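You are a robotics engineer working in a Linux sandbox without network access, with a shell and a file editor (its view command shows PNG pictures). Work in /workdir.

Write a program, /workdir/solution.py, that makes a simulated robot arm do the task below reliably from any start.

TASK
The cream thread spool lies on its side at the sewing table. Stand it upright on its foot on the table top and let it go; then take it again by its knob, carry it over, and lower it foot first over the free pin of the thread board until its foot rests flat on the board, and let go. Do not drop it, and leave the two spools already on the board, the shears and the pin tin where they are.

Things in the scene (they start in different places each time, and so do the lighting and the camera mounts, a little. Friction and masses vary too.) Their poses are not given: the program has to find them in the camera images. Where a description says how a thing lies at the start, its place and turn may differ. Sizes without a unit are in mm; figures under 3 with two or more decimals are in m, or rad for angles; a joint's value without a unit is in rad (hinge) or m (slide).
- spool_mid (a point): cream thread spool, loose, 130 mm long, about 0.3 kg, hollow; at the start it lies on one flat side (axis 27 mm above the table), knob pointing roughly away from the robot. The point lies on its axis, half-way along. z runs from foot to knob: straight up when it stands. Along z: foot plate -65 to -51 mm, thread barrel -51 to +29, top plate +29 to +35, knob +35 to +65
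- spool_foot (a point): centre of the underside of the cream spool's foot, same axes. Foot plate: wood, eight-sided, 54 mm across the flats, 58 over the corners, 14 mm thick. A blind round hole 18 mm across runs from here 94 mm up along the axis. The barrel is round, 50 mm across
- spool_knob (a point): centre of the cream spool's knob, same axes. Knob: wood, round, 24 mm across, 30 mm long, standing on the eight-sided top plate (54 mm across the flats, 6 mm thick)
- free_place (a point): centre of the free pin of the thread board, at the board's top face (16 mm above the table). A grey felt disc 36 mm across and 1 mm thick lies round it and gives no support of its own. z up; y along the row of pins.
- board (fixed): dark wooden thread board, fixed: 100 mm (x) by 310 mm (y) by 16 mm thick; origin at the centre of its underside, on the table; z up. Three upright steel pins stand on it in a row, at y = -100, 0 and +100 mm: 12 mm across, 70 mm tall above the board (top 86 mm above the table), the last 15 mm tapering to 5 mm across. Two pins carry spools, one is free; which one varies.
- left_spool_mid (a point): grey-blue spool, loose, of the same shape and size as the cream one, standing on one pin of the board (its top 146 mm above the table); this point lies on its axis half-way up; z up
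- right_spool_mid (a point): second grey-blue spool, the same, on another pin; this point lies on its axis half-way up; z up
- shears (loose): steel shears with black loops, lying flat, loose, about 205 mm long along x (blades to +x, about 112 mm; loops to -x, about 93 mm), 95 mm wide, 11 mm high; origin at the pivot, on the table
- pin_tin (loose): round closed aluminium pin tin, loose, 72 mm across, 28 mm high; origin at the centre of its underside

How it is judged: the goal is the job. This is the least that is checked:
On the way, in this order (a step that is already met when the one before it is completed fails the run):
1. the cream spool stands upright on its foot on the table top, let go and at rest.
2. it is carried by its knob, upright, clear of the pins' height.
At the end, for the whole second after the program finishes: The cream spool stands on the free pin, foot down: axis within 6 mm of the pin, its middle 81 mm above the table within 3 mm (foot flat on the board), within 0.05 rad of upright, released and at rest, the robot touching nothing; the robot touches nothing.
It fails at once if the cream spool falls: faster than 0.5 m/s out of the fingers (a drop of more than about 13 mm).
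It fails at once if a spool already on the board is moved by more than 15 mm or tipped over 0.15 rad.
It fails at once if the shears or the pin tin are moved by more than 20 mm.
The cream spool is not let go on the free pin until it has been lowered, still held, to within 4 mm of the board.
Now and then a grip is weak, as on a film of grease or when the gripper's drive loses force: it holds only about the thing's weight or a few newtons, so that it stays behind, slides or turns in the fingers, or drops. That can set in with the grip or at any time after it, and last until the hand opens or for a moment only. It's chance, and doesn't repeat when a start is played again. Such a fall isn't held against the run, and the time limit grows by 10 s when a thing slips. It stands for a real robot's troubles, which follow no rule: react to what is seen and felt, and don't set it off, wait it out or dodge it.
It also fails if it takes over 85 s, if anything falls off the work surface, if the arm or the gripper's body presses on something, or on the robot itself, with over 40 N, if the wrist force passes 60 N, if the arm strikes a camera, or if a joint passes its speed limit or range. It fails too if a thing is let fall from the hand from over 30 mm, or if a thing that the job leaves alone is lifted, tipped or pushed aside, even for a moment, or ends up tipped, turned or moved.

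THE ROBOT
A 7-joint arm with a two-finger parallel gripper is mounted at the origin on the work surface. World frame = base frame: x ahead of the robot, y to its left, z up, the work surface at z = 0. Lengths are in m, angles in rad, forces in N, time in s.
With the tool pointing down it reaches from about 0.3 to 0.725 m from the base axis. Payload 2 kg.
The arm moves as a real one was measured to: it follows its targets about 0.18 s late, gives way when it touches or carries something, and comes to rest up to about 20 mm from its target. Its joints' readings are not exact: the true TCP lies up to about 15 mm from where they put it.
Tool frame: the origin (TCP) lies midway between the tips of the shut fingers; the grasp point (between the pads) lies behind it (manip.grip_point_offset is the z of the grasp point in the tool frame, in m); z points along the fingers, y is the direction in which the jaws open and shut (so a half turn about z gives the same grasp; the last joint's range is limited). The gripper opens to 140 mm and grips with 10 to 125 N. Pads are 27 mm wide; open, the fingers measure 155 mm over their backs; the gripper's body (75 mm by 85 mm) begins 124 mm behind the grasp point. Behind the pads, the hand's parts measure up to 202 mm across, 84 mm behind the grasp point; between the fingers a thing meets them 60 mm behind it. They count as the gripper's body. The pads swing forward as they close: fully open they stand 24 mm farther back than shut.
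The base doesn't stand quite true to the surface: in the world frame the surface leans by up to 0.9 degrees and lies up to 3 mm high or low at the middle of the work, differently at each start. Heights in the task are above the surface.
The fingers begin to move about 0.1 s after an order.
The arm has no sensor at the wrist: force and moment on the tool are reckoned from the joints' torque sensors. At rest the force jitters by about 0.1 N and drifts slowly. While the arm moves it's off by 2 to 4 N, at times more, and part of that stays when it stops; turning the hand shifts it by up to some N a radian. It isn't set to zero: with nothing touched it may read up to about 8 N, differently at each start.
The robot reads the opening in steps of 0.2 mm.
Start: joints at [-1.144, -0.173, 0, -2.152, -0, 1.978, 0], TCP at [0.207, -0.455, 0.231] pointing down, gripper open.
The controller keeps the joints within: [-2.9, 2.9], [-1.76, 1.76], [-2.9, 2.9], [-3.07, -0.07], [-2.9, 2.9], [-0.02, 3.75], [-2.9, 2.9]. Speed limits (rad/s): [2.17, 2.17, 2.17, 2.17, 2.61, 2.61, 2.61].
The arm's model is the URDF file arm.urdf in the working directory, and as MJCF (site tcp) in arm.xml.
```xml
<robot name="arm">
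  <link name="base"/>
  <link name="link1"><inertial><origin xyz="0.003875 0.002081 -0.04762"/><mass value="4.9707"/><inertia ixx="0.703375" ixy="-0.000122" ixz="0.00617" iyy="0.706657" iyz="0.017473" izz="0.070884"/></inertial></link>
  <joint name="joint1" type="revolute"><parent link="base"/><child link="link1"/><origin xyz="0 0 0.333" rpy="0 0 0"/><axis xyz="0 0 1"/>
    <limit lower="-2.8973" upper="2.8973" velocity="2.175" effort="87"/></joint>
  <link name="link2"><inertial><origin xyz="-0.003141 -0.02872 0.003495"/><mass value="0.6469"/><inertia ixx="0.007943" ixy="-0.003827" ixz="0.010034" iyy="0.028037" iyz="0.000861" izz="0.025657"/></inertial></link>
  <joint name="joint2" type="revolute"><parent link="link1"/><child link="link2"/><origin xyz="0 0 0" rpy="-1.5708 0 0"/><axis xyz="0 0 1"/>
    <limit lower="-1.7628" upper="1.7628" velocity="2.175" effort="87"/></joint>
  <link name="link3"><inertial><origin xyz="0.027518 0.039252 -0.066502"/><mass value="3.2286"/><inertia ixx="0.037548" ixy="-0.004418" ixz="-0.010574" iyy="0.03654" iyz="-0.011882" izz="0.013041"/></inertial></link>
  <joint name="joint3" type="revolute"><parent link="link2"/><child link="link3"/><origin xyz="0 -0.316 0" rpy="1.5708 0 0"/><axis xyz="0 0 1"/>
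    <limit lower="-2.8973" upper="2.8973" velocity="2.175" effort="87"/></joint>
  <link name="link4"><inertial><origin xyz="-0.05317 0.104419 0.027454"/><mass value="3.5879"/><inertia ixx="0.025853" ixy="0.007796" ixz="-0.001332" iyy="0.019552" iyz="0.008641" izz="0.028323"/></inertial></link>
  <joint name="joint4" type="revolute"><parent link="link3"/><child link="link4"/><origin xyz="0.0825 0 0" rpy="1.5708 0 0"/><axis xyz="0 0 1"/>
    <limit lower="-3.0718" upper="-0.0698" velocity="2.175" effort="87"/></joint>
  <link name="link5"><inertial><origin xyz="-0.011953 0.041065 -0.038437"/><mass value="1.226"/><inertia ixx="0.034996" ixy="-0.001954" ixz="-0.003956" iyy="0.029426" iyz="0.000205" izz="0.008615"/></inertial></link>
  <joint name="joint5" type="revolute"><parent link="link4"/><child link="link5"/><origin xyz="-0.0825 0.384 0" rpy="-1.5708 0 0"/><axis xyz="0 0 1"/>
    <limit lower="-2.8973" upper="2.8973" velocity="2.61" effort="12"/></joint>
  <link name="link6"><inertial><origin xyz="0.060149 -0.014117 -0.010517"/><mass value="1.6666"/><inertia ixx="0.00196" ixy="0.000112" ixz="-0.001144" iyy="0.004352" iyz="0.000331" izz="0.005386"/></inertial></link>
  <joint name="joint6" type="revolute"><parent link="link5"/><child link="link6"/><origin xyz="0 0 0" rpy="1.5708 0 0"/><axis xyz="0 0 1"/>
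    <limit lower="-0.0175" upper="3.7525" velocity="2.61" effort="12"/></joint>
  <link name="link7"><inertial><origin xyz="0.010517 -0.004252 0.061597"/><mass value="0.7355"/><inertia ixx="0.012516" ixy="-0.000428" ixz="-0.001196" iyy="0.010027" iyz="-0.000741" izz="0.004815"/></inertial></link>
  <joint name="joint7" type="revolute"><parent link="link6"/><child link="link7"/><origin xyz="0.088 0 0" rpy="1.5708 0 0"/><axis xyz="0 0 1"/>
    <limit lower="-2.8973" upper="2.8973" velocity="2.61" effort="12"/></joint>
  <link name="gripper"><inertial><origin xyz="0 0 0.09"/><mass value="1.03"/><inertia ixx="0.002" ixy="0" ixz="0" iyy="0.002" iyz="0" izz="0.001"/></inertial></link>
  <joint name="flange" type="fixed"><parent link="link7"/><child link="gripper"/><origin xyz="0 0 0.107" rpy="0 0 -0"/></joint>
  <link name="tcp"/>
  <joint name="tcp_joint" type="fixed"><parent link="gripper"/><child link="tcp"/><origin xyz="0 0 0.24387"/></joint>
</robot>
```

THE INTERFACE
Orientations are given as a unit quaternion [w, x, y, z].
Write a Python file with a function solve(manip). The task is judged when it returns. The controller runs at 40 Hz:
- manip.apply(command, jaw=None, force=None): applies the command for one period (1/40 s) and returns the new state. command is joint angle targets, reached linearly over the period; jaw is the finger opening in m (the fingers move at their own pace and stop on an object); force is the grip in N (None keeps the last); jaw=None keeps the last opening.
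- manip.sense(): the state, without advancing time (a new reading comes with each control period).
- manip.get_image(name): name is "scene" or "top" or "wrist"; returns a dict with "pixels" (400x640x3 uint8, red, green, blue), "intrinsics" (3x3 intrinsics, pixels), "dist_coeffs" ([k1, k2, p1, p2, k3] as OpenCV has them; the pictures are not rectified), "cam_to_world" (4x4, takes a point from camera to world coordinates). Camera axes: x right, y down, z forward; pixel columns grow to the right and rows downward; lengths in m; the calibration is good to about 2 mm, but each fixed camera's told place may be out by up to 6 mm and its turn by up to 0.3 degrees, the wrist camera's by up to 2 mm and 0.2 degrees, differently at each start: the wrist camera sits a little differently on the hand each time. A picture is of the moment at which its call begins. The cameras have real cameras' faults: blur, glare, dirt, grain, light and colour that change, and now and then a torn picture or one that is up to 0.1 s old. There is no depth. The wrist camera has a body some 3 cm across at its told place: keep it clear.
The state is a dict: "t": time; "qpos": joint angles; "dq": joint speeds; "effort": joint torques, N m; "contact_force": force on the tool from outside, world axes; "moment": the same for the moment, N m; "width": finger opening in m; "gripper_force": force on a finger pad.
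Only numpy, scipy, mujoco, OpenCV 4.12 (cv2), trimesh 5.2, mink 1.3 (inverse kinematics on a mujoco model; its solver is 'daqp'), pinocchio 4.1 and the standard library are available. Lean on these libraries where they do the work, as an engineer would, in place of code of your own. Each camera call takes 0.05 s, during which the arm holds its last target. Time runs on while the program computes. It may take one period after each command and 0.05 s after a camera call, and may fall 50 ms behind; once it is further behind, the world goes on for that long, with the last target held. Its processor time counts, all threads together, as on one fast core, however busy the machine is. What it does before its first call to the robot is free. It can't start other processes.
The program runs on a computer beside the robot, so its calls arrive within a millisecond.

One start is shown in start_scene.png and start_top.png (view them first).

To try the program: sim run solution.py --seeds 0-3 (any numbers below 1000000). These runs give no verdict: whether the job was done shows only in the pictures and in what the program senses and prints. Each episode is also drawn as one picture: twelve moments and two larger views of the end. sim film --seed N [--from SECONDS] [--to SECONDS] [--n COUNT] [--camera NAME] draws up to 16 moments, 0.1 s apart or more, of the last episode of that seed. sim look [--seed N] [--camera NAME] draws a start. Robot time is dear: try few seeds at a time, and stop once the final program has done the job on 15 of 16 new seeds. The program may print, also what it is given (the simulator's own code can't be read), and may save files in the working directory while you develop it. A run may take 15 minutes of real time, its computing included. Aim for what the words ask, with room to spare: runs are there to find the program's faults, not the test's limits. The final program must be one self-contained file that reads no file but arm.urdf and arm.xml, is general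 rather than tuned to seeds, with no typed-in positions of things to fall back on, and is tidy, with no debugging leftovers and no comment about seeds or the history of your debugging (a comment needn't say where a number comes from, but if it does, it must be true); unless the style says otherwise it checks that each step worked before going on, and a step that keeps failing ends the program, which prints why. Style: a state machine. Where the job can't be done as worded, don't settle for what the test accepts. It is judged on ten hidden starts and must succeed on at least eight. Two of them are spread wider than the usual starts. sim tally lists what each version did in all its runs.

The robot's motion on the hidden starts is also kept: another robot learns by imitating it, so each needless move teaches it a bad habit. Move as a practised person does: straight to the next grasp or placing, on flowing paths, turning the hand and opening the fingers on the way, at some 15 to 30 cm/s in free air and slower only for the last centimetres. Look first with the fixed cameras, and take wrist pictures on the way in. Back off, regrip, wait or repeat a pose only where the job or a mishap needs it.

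View /workdir/start_scene.png

View /workdir/start_top.png

```bash
cd /workdir; ls -la; cat arm.xml; sim --help; sim run --help; sim look --help; nproc; python -V
```

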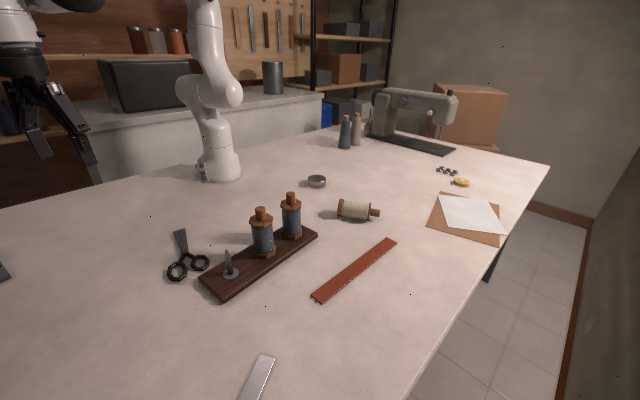

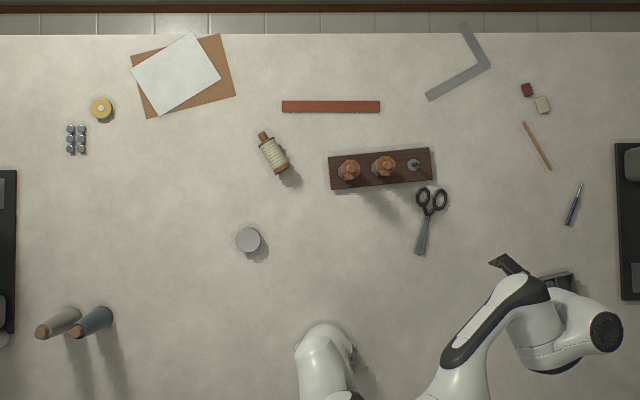

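```text
total 600
drwxr-xr-x  3 agent agent   4096 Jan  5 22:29 .
drwxr-xr-x 23 root  root    4096 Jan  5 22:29 ..
-rw-r--r--  1 agent agent   3564 Jan  1  1970 arm.urdf
-rw-r--r--  1 agent agent   2537 Jan  1  1970 arm.xml
drwxr-xr-x  2 agent agent   4096 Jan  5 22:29 pics
-rw-r--r--  1 agent agent 271765 Jan  1  1970 start_scene.png
-rw-r--r--  1 agent agent 317410 Jan  1  1970 start_top.png
<mujoco model="arm">
  <compiler angle="radian" eulerseq="XYZ"/>
  <worldbody>
    <body name="link1" pos="0 0 0.333" euler="0 0 0">
      <joint name="joint1" axis="0 0 1" range="-2.8973 2.8973" armature="0.0347"/>
      <inertial pos="0.003875 0.002081 -0.04762" mass="4.9707" fullinertia="0.703375 0.706657 0.070884 -0.000122 0.00617 0.017473"/>
      <body name="link2" pos="0 0 0" euler="-1.5708 0 0">
        <joint name="joint2" axis="0 0 1" range="-1.7628 1.7628" armature="0.0878"/>
        <inertial pos="-0.003141 -0.02872 0.003495" mass="0.6469" fullinertia="0.007943 0.028037 0.025657 -0.003827 0.010034 0.000861"/>
        <body name="link3" pos="0 -0.316 0" euler="1.5708 0 0">
          <joint name="joint3" axis="0 0 1" range="-2.8973 2.8973" armature="0.0958"/>
          <inertial pos="0.027518 0.039252 -0.066502" mass="3.2286" fullinertia="0.037548 0.03654 0.013041 -0.004418 -0.010574 -0.011882"/>
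          <body name="link4" pos="0.0825 0 0" euler="1.5708 0 0">
            <joint name="joint4" axis="0 0 1" range="-3.0718 -0.0698" armature="0.032"/>
            <inertial pos="-0.05317 0.104419 0.027454" mass="3.5879" fullinertia="0.025853 0.019552 0.028323 0.007796 -0.001332 0.008641"/>
            <body name="link5" pos="-0.0825 0.384 0" euler="-1.5708 0 0">
              <joint name="joint5" axis="0 0 1" range="-2.8973 2.8973" armature="0.0621"/>
              <inertial pos="-0.011953 0.041065 -0.038437" mass="1.226" fullinertia="0.034996 0.029426 0.008615 -0.001954 -0.003956 0.000205"/>
              <body name="link6" pos="0 0 0" euler="1.5708 0 0">
                <joint name="joint6" axis="0 0 1" range="-0.0175 3.7525" armature="0.0664"/>
                <inertial pos="0.060149 -0.014117 -0.010517" mass="1.6666" fullinertia="0.00196 0.004352 0.005386 0.000112 -0.001144 0.000331"/>
                <body name="link7" pos="0.088 0 0" euler="1.5708 0 0">
                  <joint name="joint7" axis="0 0 1" range="-2.8973 2.8973" armature="0.021"/>
                  <inertial pos="0.010517 -0.004252 0.061597" mass="0.7355" fullinertia="0.012516 0.010027 0.004815 -0.000428 -0.001196 -0.000741"/>
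                  <body name="gripper" pos="0 0 0.107" euler="0 0 -0">
                    <inertial pos="0 0 0.090" mass="1.03" diaginertia="0.002 0.002 0.001"/>
                    <site name="tcp" pos="0 0 0.24387"/>
                  </body>
                </body>
              </body>
            </body>
          </body>
        </body>
      </body>
    </body>
  </worldbody>
</mujoco>usage: sim [-h] {run,look,film,tally} ...

positional arguments:
  {run,look,film,tally}

options:
  -h, --help            show this help message and exit
usage: sim run [-h] [--seeds SEEDS] [--film] program

positional arguments:
  program

options:
  -h, --help     show this help message and exit
  --seeds SEEDS
  --film
usage: sim look [-h] [--seed SEED] [--camera CAMERA]

options:
  -h, --help       show this help message and exit
  --seed SEED
  --camera CAMERA
4
Python 3.13.15
```

```bash
cd /workdir; sim film --help; sim tally; for s in 0 1 2 3; do sim look --seed $s; done; sim look --seed 0 --camera wrist; ls pics
```

```text
usage: sim film [-h] [--seed SEED] [--from START] [--to STOP] [--n N]
                [--camera CAMERA]

options:
  -h, --help       show this help message and exit
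  --seed SEED
  --from START
  --to STOP
  --n N
  --camera CAMERA
no runs yet
picture: /workdir/pics/look_1.png
picture: /workdir/pics/look_2.png
picture: /workdir/pics/look_3.png
picture: /workdir/pics/look_4.png
picture: /workdir/pics/look_5.png
look_1.png
look_2.png
look_3.png
look_4.png
look_5.png
```

```bash
cd /workdir; for s in 1 2 3 4 5 6 7 8 9 10 11 12; do sim look --seed $s --camera top; done >/dev/null; python -c "
import cv2,numpy as np
im=[cv2.imread(f'pics/look_{i}.png') for i in range(6,18)]
print(im[0].shape)
cv2.imwrite('m.png',np.vstack([np.hstack(im[i*3:i*3+3]) for i in range(4)]))
im=[cv2.imread(f'pics/look_{i}.png') for i in [2,3,4,5]]
cv2.imwrite('m2.png',np.vstack([np.hstack(im[i*2:i*2+2]) for i in range(2)]))
"
```

View /workdir/m.png

View /workdir/m2.png

```text
(400, 640, 3)
```

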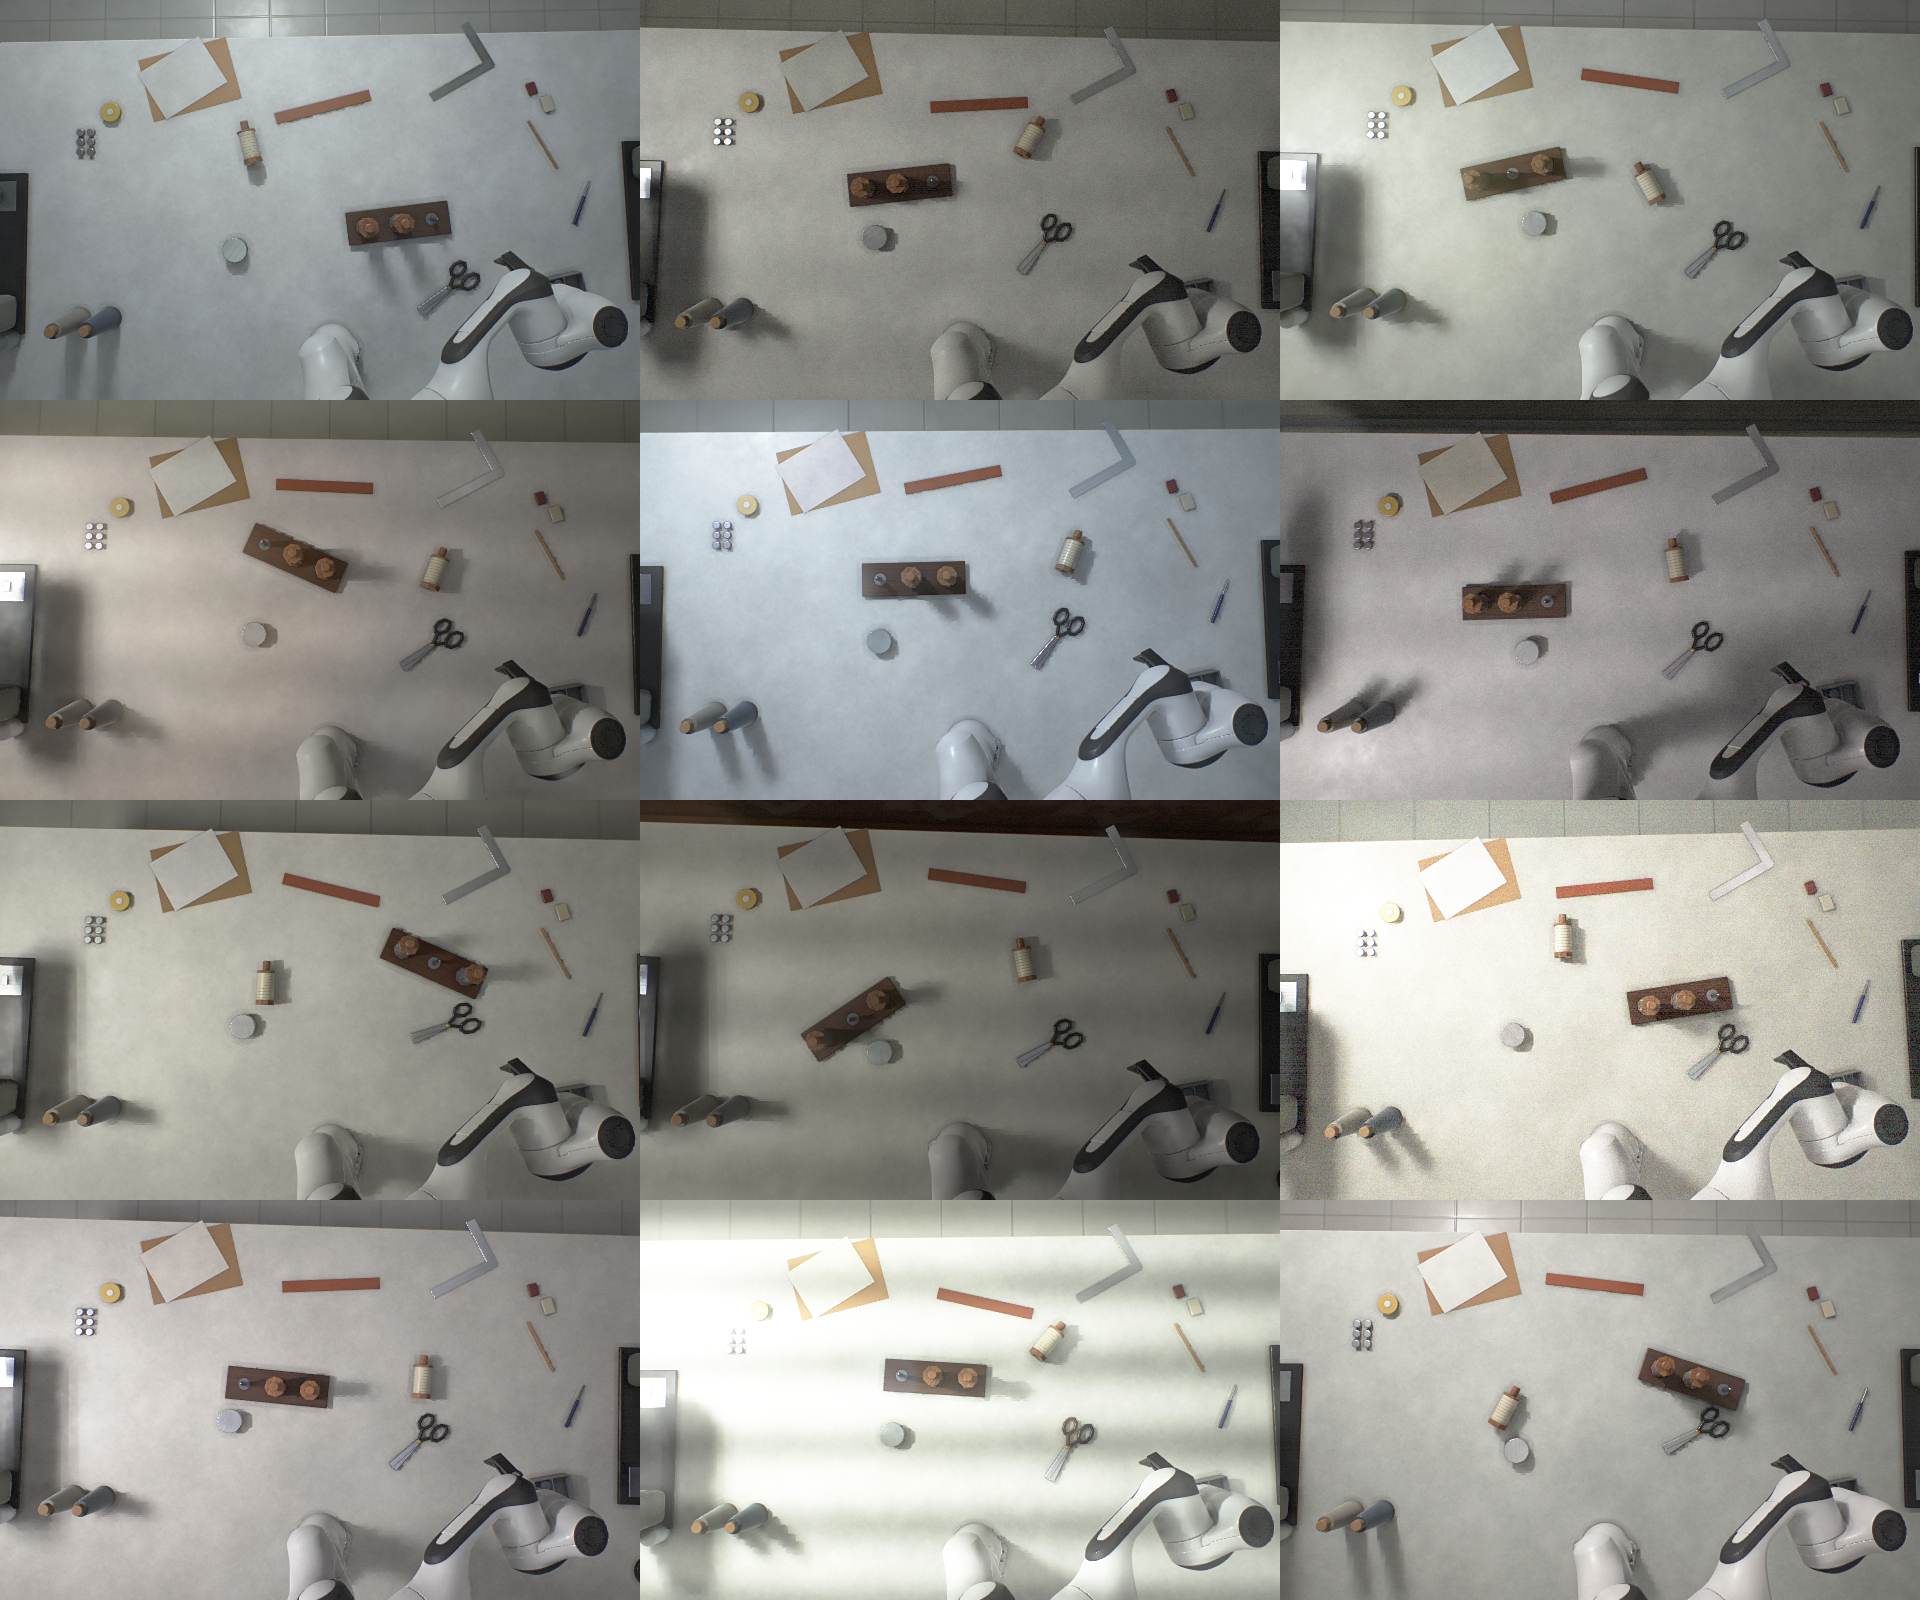

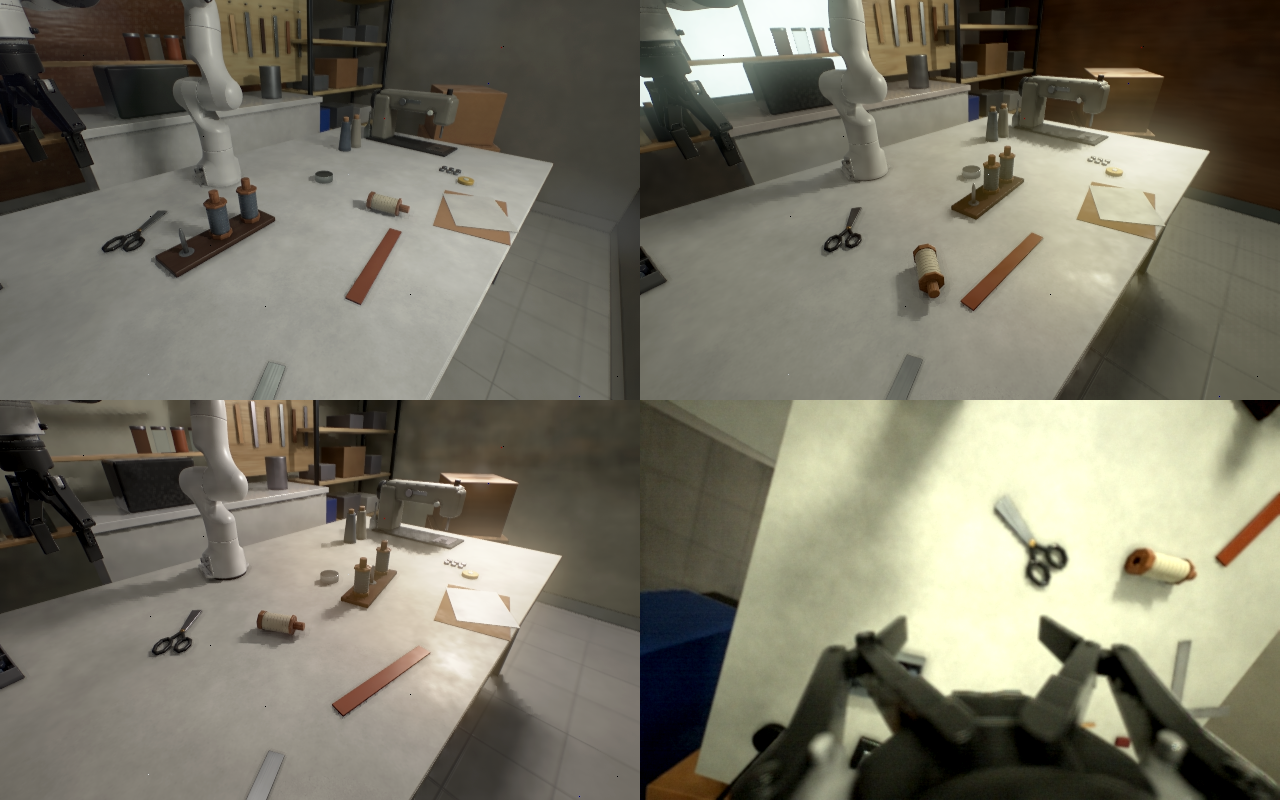

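```bash
cd /workdir; mkdir -p data; cat > probe.py <<'E'
import numpy as np, pickle, mujoco, os, time
def solve(manip):
    np.set_printoptions(precision=4,suppress=True)
    m=mujoco.MjModel.from_xml_path('arm.xml'); d=mujoco.MjData(m)
    s=manip.sense()
    ims={n:manip.get_image(n) for n in ['top','scene','wrist']}
    n=len([f for f in os.listdir('data') if f.startswith('st')])
    pickle.dump((s,ims),open(f'data/st_{time.time_ns()}.pk','wb'))
    d.qpos[:]=s['qpos']; mujoco.mj_kinematics(m,d)
    T=np.eye(4);T[:3,:3]=d.site_xmat[0].reshape(3,3);T[:3,3]=d.site_xpos[0]
    print(s, manip.grip_point_offset, [a for a in dir(manip) if a[0]!='_'])
    print(T)
    for k,v in ims.items(): print(k,v['intrinsics'].ravel(),v['dist_coeffs'],'\n',v['cam_to_world'])
    print(np.linalg.inv(T)@ims['wrist']['cam_to_world'])
E
time sim run probe.py --seeds 0-2; ls data pics
```

```text
seed 0: ran (1.45 s)
  peaks (forces smoothed over 0.04 s; joint_speed as a share of its limit): {'wrist_N': 0.09, 'joint_speed': 0.0}
  printed:
    {'t': 0.0, 'qpos': array([-1.144 , -0.1725,  0.    , -2.1533,  0.    ,  1.9783,  0.    ]), 'dq': array([-0.0008,  0.0005, -0.001 ,  0.0001,  0.0002,  0.0008,  0.0002]), 'effort': array([ -1.5783, -27.2711,  -1.6666,  25.9948,   0.2215,   3.1977,
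             0.1663]), 'contact_force': array([ 2.1073,  1.9176, -3.076 ]), 'moment': array([ 0.287 , -0.2088,  0.0646]), 'gripper_force': 0.0, 'width': 0.139995} -0.0188 ['Unreachable', 'apply', 'get_image', 'grip_point_offset', 'sense']
    [[ 0.4139 -0.9103 -0.0011  0.2067]
     [-0.9103 -0.4139  0.0023 -0.4544]
     [-0.0026  0.     -1.      0.23  ]
     [ 0.      0.      0.      1.    ]]
    top [489.59   0.   316.41   0.   489.59 177.19   0.     0.     1.  ] [0. 0. 0. 0. 0.] 
     [[-0.0074 -0.9981  0.0606  0.4183]
     [-0.9999  0.0078  0.0064  0.0199]
     [-0.0068 -0.0605 -0.9981  1.4681]
     [ 0.      0.      0.      1.    ]]
    scene [273.2963   0.     319.5      0.     273.2963 199.5      0.       0.
       1.    ] [-0.0058  0.0002  0.      0.      0.    ] 
     [[ 0.7114  0.3599 -0.6036  0.9789]
     [ 0.7027 -0.3546  0.6168 -0.4566]
     [ 0.0079 -0.863  -0.5052  0.4813]
     [ 0.      0.      0.      1.    ]]
    wrist [196.9867   0.     323.12     0.     196.5533 203.2667   0.       0.
       1.    ] [0. 0. 0. 0. 0.] 
     [[ 0.9105  0.4059  0.0788  0.1717]
     [ 0.4134 -0.8929 -0.1782 -0.3983]
     [-0.002   0.1948 -0.9808  0.4536]
     [ 0.      0.      0.      1.    ]]
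    [[ 0.0005  0.9803  0.1973 -0.0661]
     [-1.      0.0001  0.002   0.0086]
     [ 0.002  -0.1973  0.9803 -0.2235]
     [ 0.      0.      0.      1.    ]]
seed 1: ran (1.45 s)
  peaks (forces smoothed over 0.04 s; joint_speed as a share of its limit): {'wrist_N': 0.06, 'joint_speed': 0.0}
  printed:
    {'t': 0.0, 'qpos': array([-1.144 , -0.1725,  0.    , -2.1534,  0.    ,  1.9783, -0.    ]), 'dq': array([-0.0006,  0.0003,  0.0007,  0.0011,  0.0004, -0.    ,  0.0003]), 'effort': array([  1.1431, -26.5168,   1.1566,  24.1047,   0.8266,   2.4189,
             0.025 ]), 'contact_force': array([-0.3036, -3.3487, -0.8342]), 'moment': array([-0.016 ,  0.0034, -0.0621]), 'gripper_force': 0.0, 'width': 0.139995} -0.0188 ['Unreachable', 'apply', 'get_image', 'grip_point_offset', 'sense']
    [[ 0.414  -0.9103 -0.001   0.2067]
     [-0.9103 -0.414   0.0023 -0.4544]
     [-0.0025 -0.     -1.      0.23  ]
     [ 0.      0.      0.      1.    ]]
    top [489.59   0.   316.41   0.   489.59 177.19   0.     0.     1.  ] [0. 0. 0. 0. 0.] 
     [[-0.0202 -0.9982  0.0565  0.4189]
     [-0.9998  0.0203  0.0006  0.0439]
     [-0.0018 -0.0564 -0.9984  1.4875]
     [ 0.      0.      0.      1.    ]]
    scene [273.2963   0.     319.5      0.     273.2963 199.5      0.       0.
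       1.    ] [-0.0058  0.0002  0.      0.      0.    ] 
     [[ 0.7274  0.3145 -0.61    0.987 ]
     [ 0.6863 -0.335   0.6456 -0.4736]
     [-0.0013 -0.8882 -0.4595  0.4387]
     [ 0.      0.      0.      1.    ]]
    wrist [196.9867   0.     323.12     0.     196.5533 203.2667   0.       0.
       1.    ] [0. 0. 0. 0. 0.] 
     [[ 0.9105  0.4059  0.0788  0.1717]
     [ 0.4134 -0.8929 -0.1782 -0.3983]
     [-0.002   0.1948 -0.9808  0.4536]
     [ 0.      0.      0.      1.    ]]
    [[ 0.0006  0.9803  0.1973 -0.0661]
     [-1.      0.0002  0.0021  0.0086]
     [ 0.002  -0.1973  0.9803 -0.2235]
     [ 0.      0.      0.      1.    ]]
seed 2: ran (1.45 s)
  peaks (forces smoothed over 0.04 s; joint_speed as a share of its limit): {'wrist_N': 0.05, 'joint_speed': 0.0}
  printed:
    {'t': 0.0, 'qpos': array([-1.144 , -0.1725,  0.    , -2.1533, -0.    ,  1.9783,  0.    ]), 'dq': array([ 0.0003, -0.0002,  0.0004, -0.001 ,  0.0002,  0.0007,  0.0002]), 'effort': array([ -0.1566, -27.1445,  -0.2946,  25.6292,   0.4518,   2.9121,
             0.0168]), 'contact_force': array([-0.1766, -0.0259, -3.0444]), 'moment': array([ 0.0825, -0.2195, -0.0075]), 'gripper_force': 0.0, 'width': 0.139995} -0.0188 ['Unreachable', 'apply', 'get_image', 'grip_point_offset', 'sense']
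    [[ 0.414  -0.9103 -0.0011  0.2067]
     [-0.9103 -0.414   0.0023 -0.4544]
     [-0.0025  0.     -1.      0.23  ]
     [ 0.      0.      0.      1.    ]]
    top [489.59   0.   316.41   0.   489.59 177.19   0.     0.     1.  ] [0. 0. 0. 0. 0.] 
     [[ 0.0146 -0.9975  0.0686  0.4079]
     [-0.9998 -0.0153 -0.0098  0.0441]
     [ 0.0108 -0.0685 -0.9976  1.4912]
     [ 0.      0.      0.      1.    ]]
    scene [273.2963   0.     319.5      0.     273.2963 199.5      0.       0.
       1.    ] [-0.0058  0.0002  0.      0.      0.    ] 
     [[ 0.7015  0.3504 -0.6206  0.9968]
     [ 0.7126 -0.3597  0.6024 -0.4512]
     [-0.0121 -0.8648 -0.502   0.4643]
     [ 0.      0.      0.      1.    ]]
    wrist [196.9867   0.     323.12     0.     196.5533 203.2667   0.       0.
       1.    ] [0. 0. 0. 0. 0.] 
     [[ 0.9105  0.4059  0.0788  0.1717]
     [ 0.4135 -0.8929 -0.1782 -0.3983]
     [-0.002   0.1948 -0.9808  0.4536]
     [ 0.      0.      0.      1.    ]]
    [[ 0.0006  0.9803  0.1973 -0.0661]
     [-1.      0.0002  0.002   0.0086]
     [ 0.002  -0.1973  0.9803 -0.2235]
     [ 0.      0.      0.      1.    ]]
3 run
data:
st_1799188272019644243.pk
st_1799188272185417256.pk
st_1799188272352297642.pk

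pics:
look_1.png
look_10.png
look_11.png
look_12.png
look_13.png
look_14.png
look_15.png
look_16.png
look_17.png
look_2.png
look_3.png
look_4.png
look_5.png
look_6.png
look_7.png
look_8.png
look_9.png

real	0m4.777s
user	0m0.034s
sys	0m0.012s
```

```bash
cd /workdir; cat > probe.py <<'E'
import pickle, time
def solve(manip):
    s=manip.sense()
    ims={n:manip.get_image(n) for n in ['top','scene','wrist']}
    pickle.dump((s,ims),open('data/last.pk','wb'))
E
rm data/*; for s in 0 1 2 3 4 6 7 8 9 11 12; do sim run probe.py --seeds $s >/dev/null; mv data/last.pk data/st_$s.pk; done
mkdir -p looks; for s in $(seq 20 67); do f=$(sim look --seed $s --camera top | cut -d' ' -f2); mv $f looks/top_$s.png; done
python -c "
import cv2,numpy as np,pickle
im=[cv2.imread(f'looks/top_{i}.png')[70:310,150:490] for i in range(20,68)]
cv2.imwrite('m.png',np.vstack([np.hstack(im[i*6:i*6+6]) for i in range(8)]))
o=[]
for s in [8,11,9,12]:
  _,ims=pickle.load(open(f'data/st_{s}.pk','rb'))
  o.append(np.hstack([cv2.resize(ims[k]['pixels'][a:a+160,150:480,::-1],None,fx=3,fy=3,interpolation=cv2.INTER_CUBIC) for k,a in [('top',110),('scene',140)]]))
cv2.imwrite('m2.png',np.vstack(o))
"
```

View /workdir/m.png

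View /workdir/m2.png

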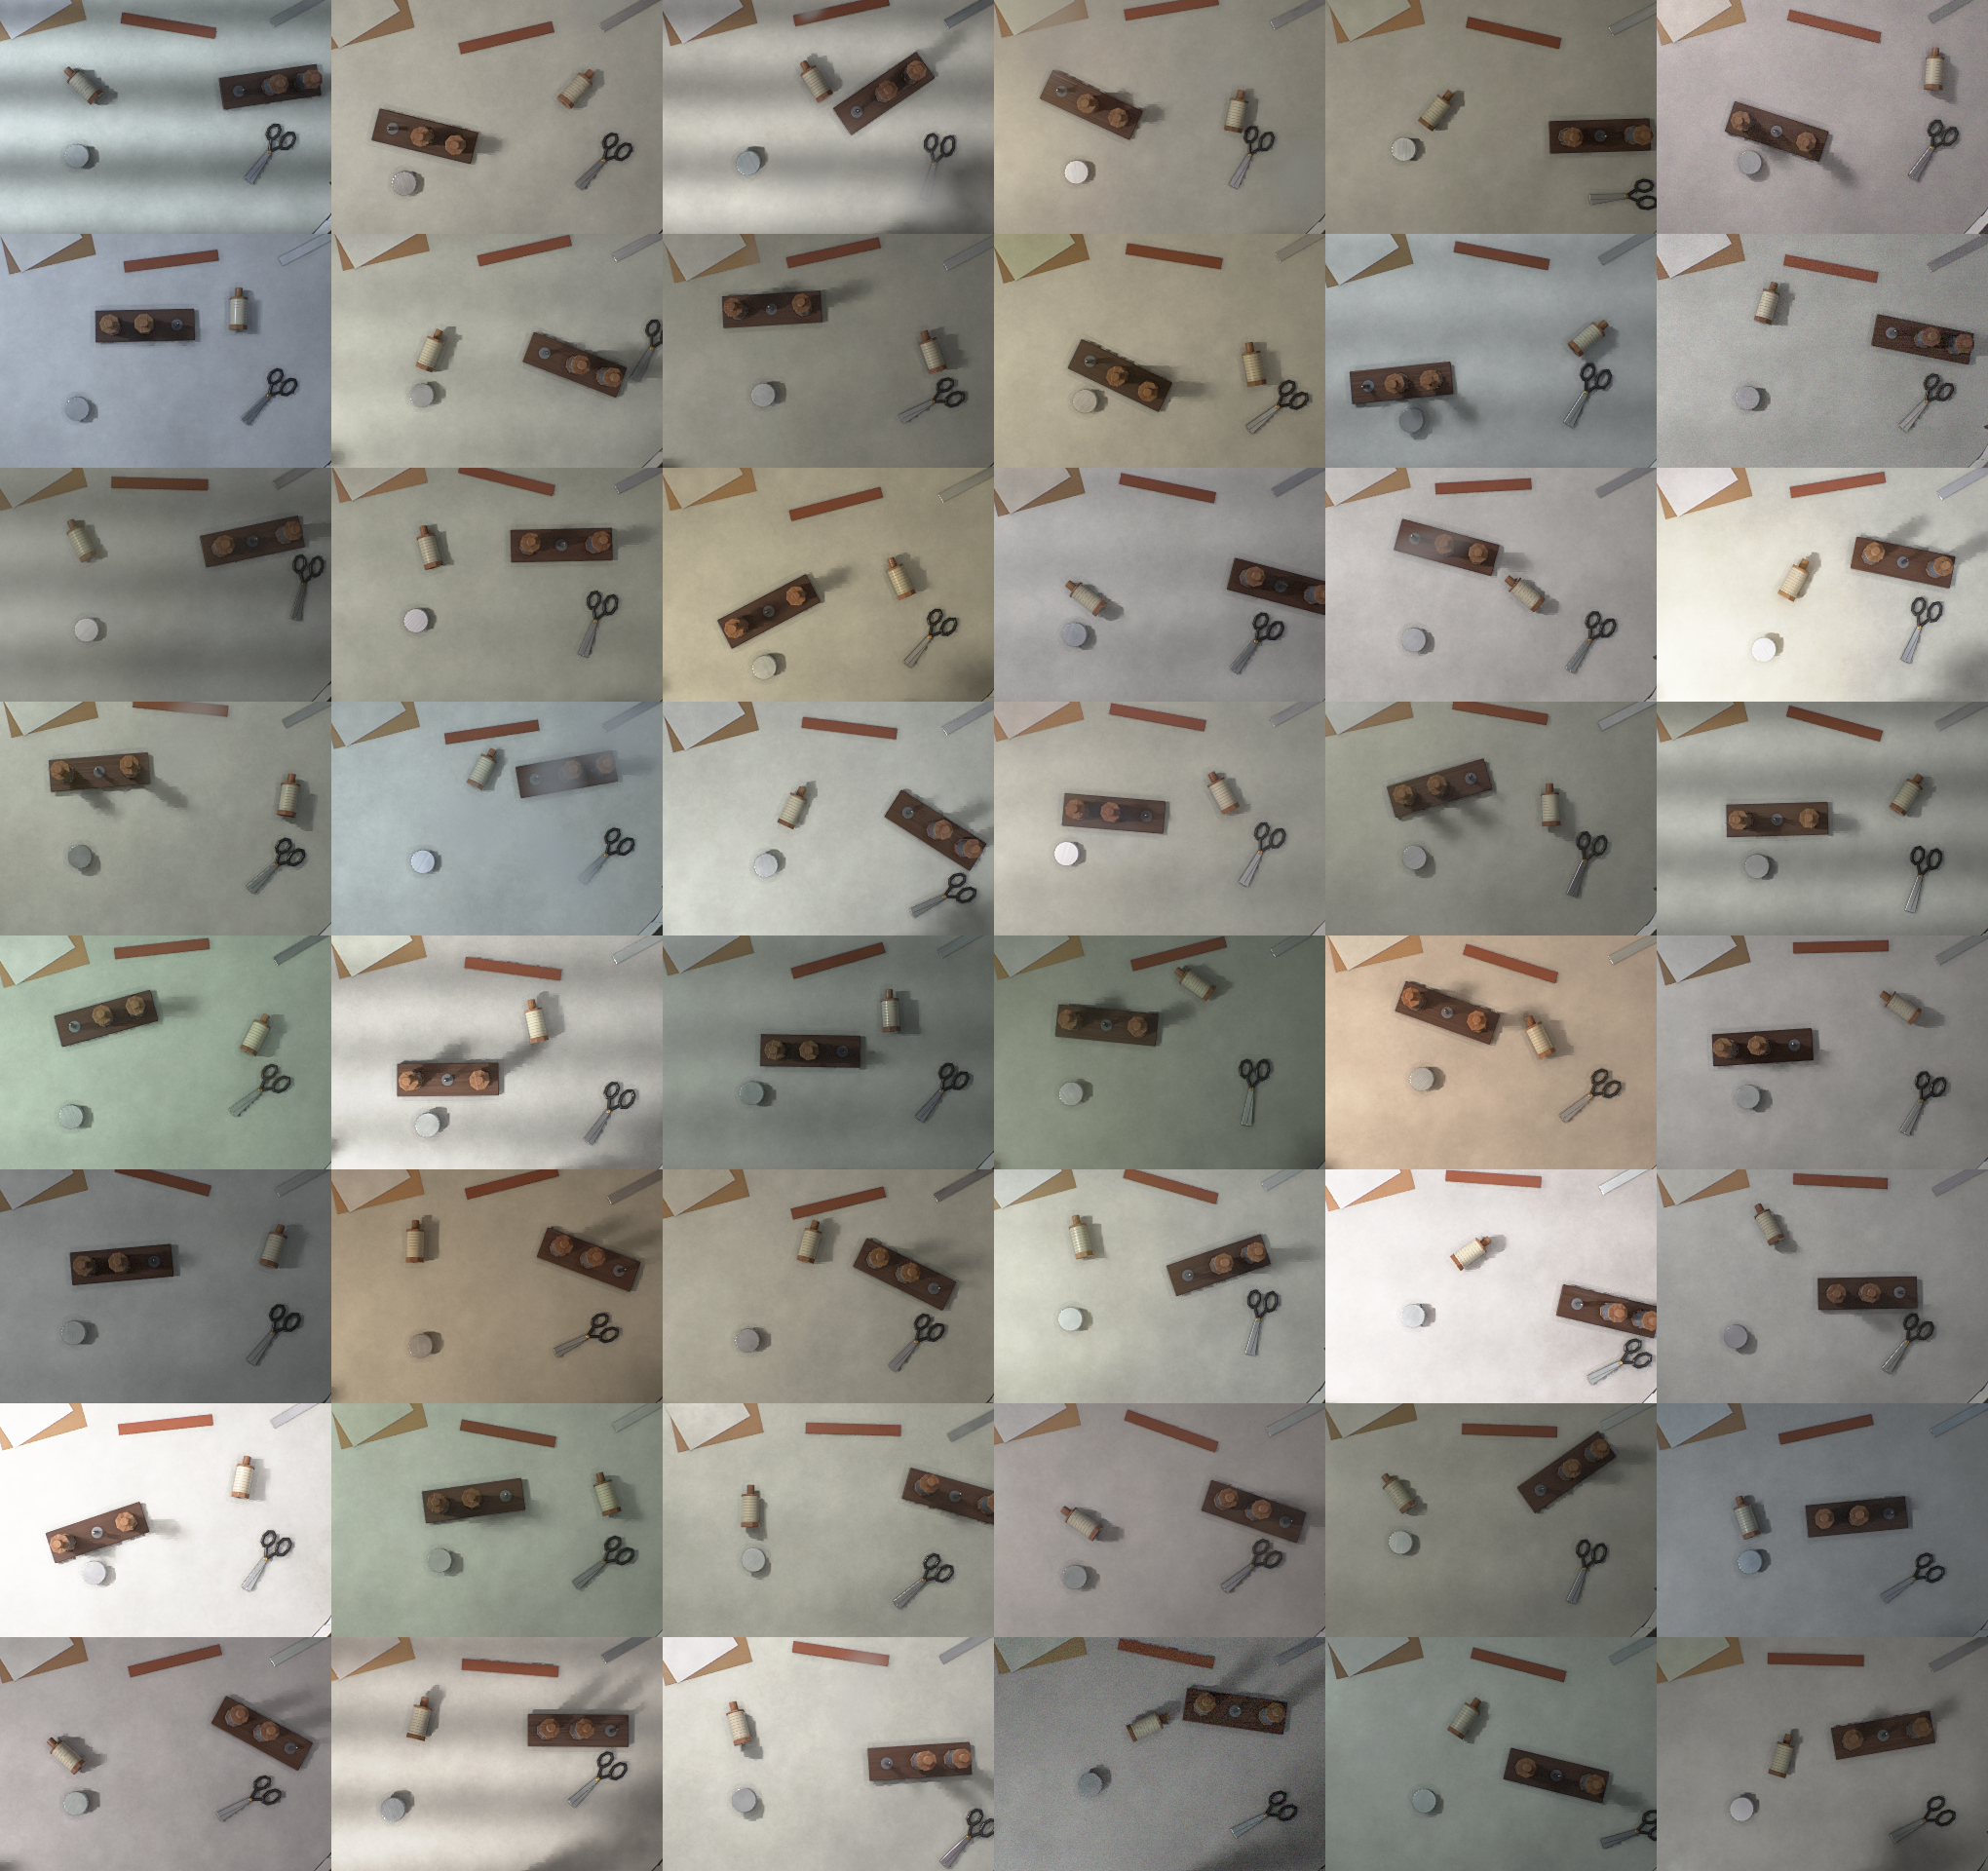

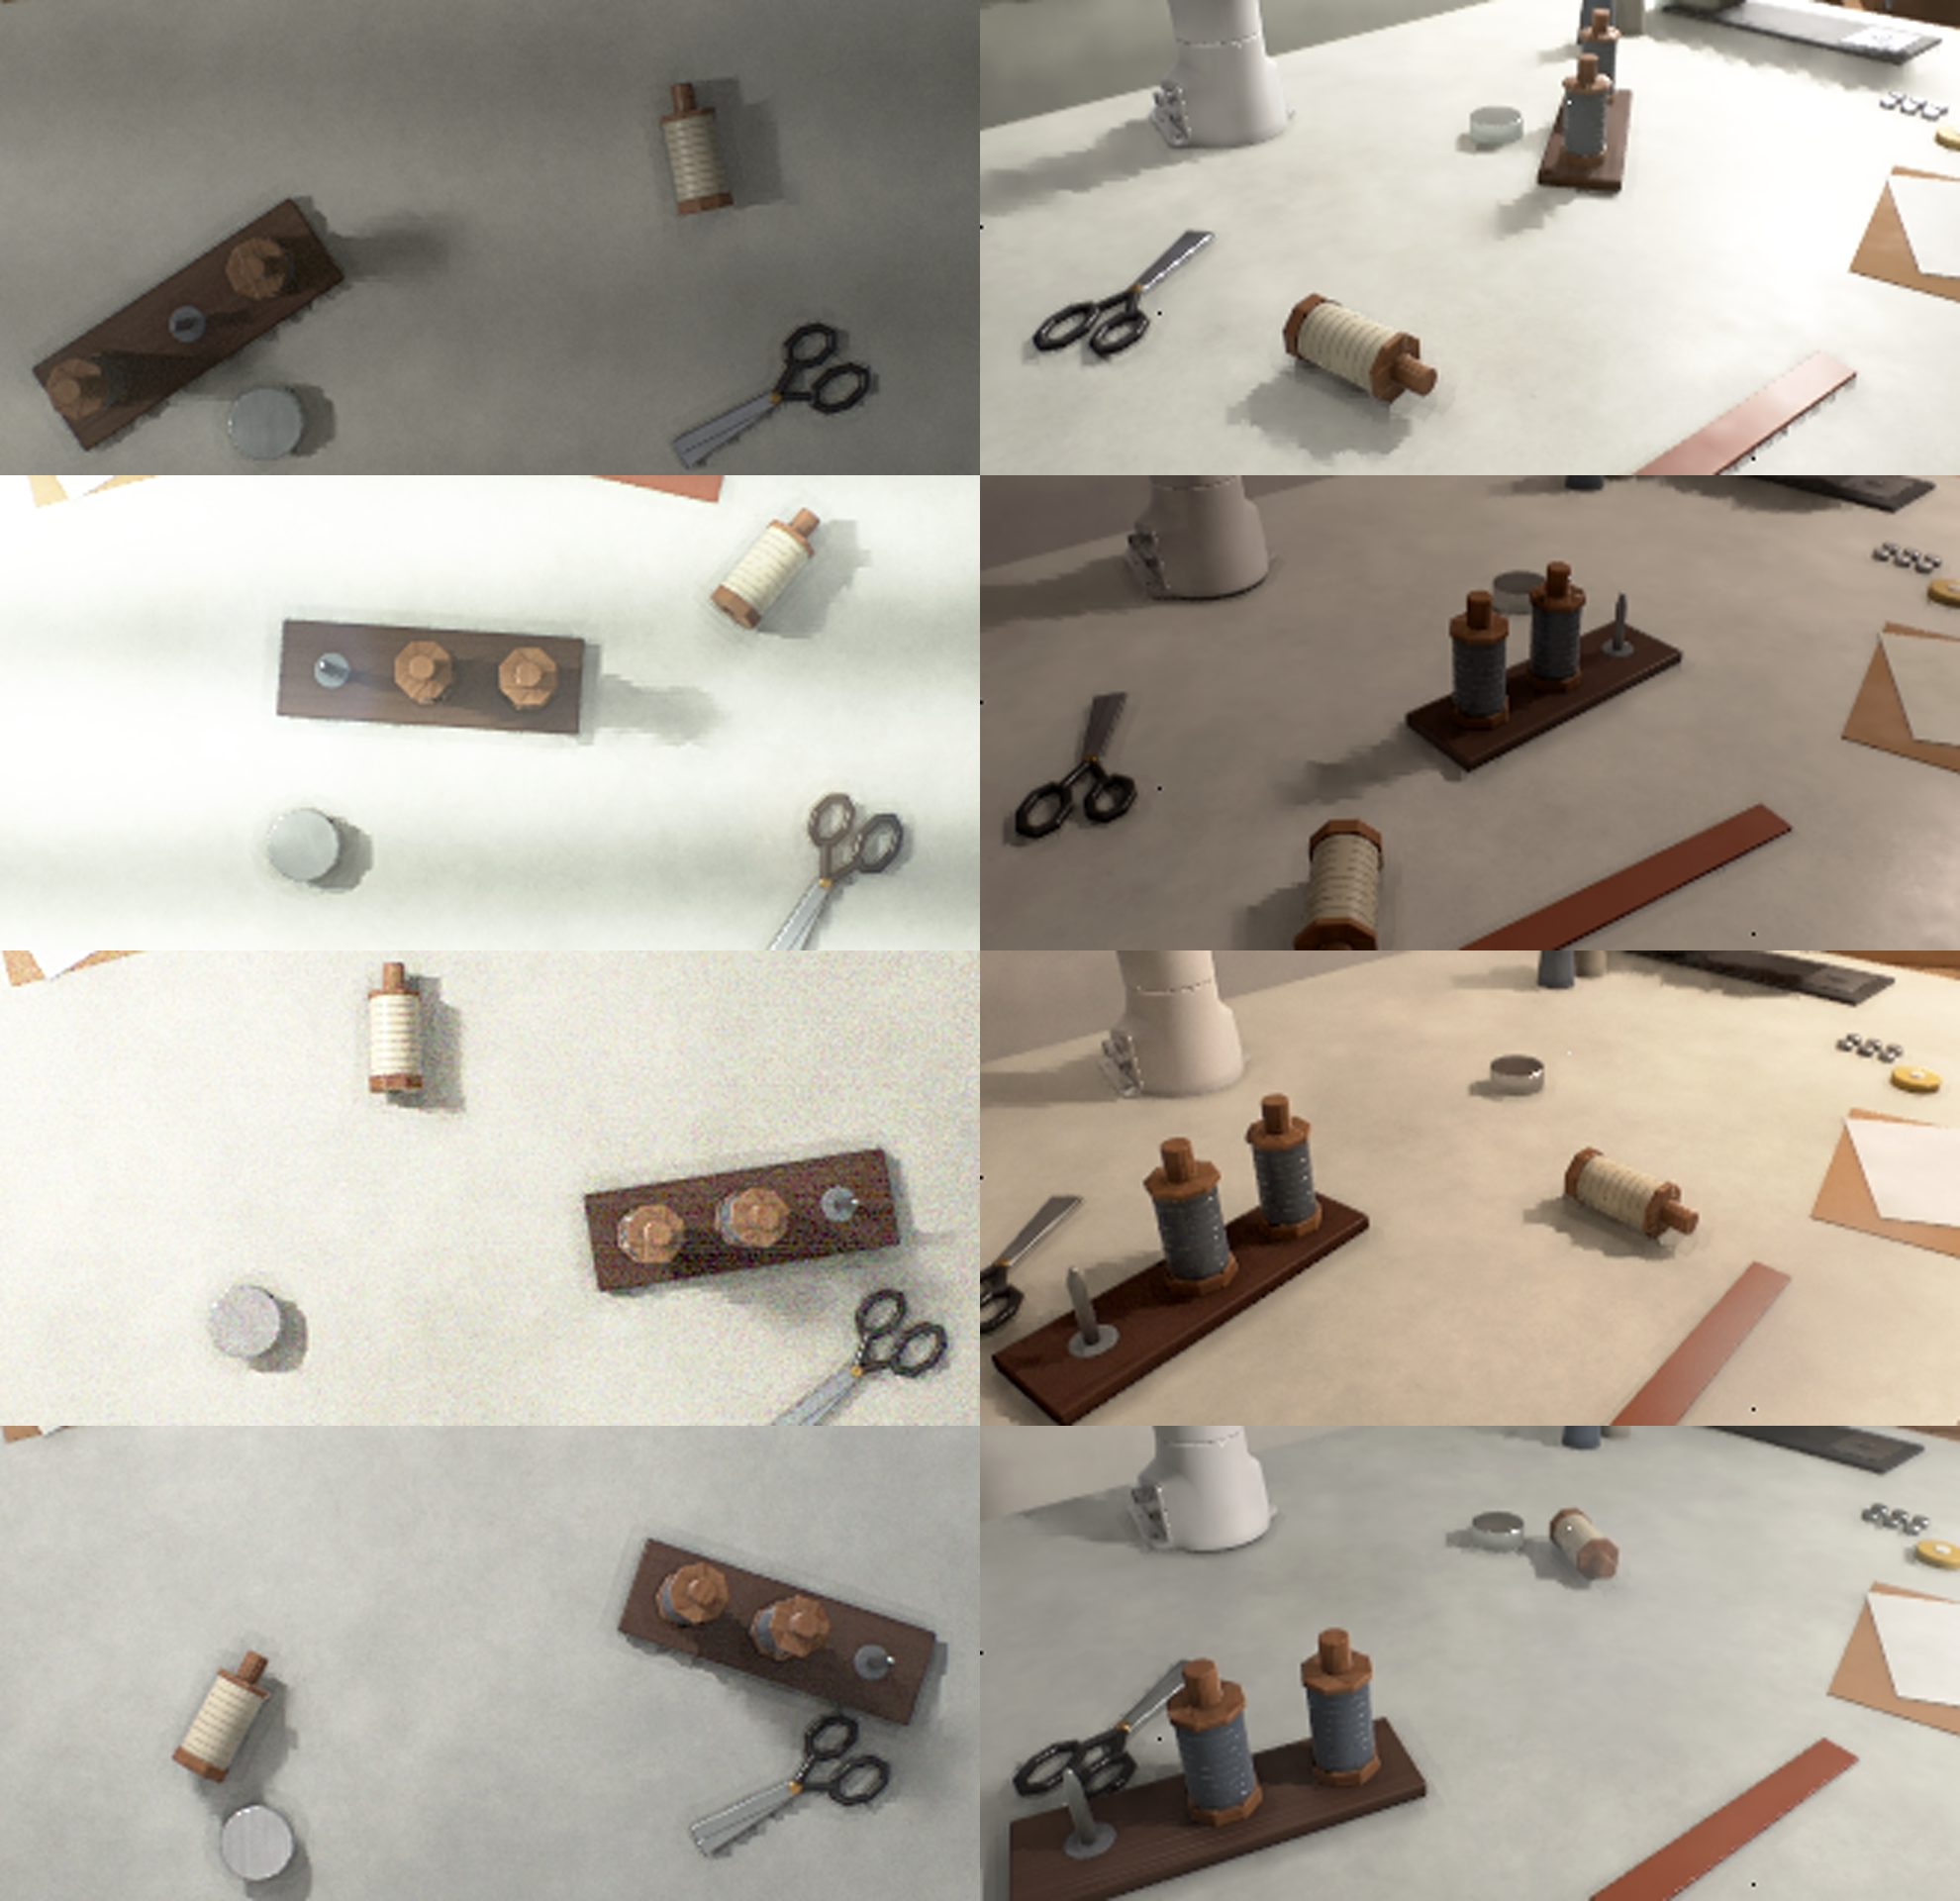

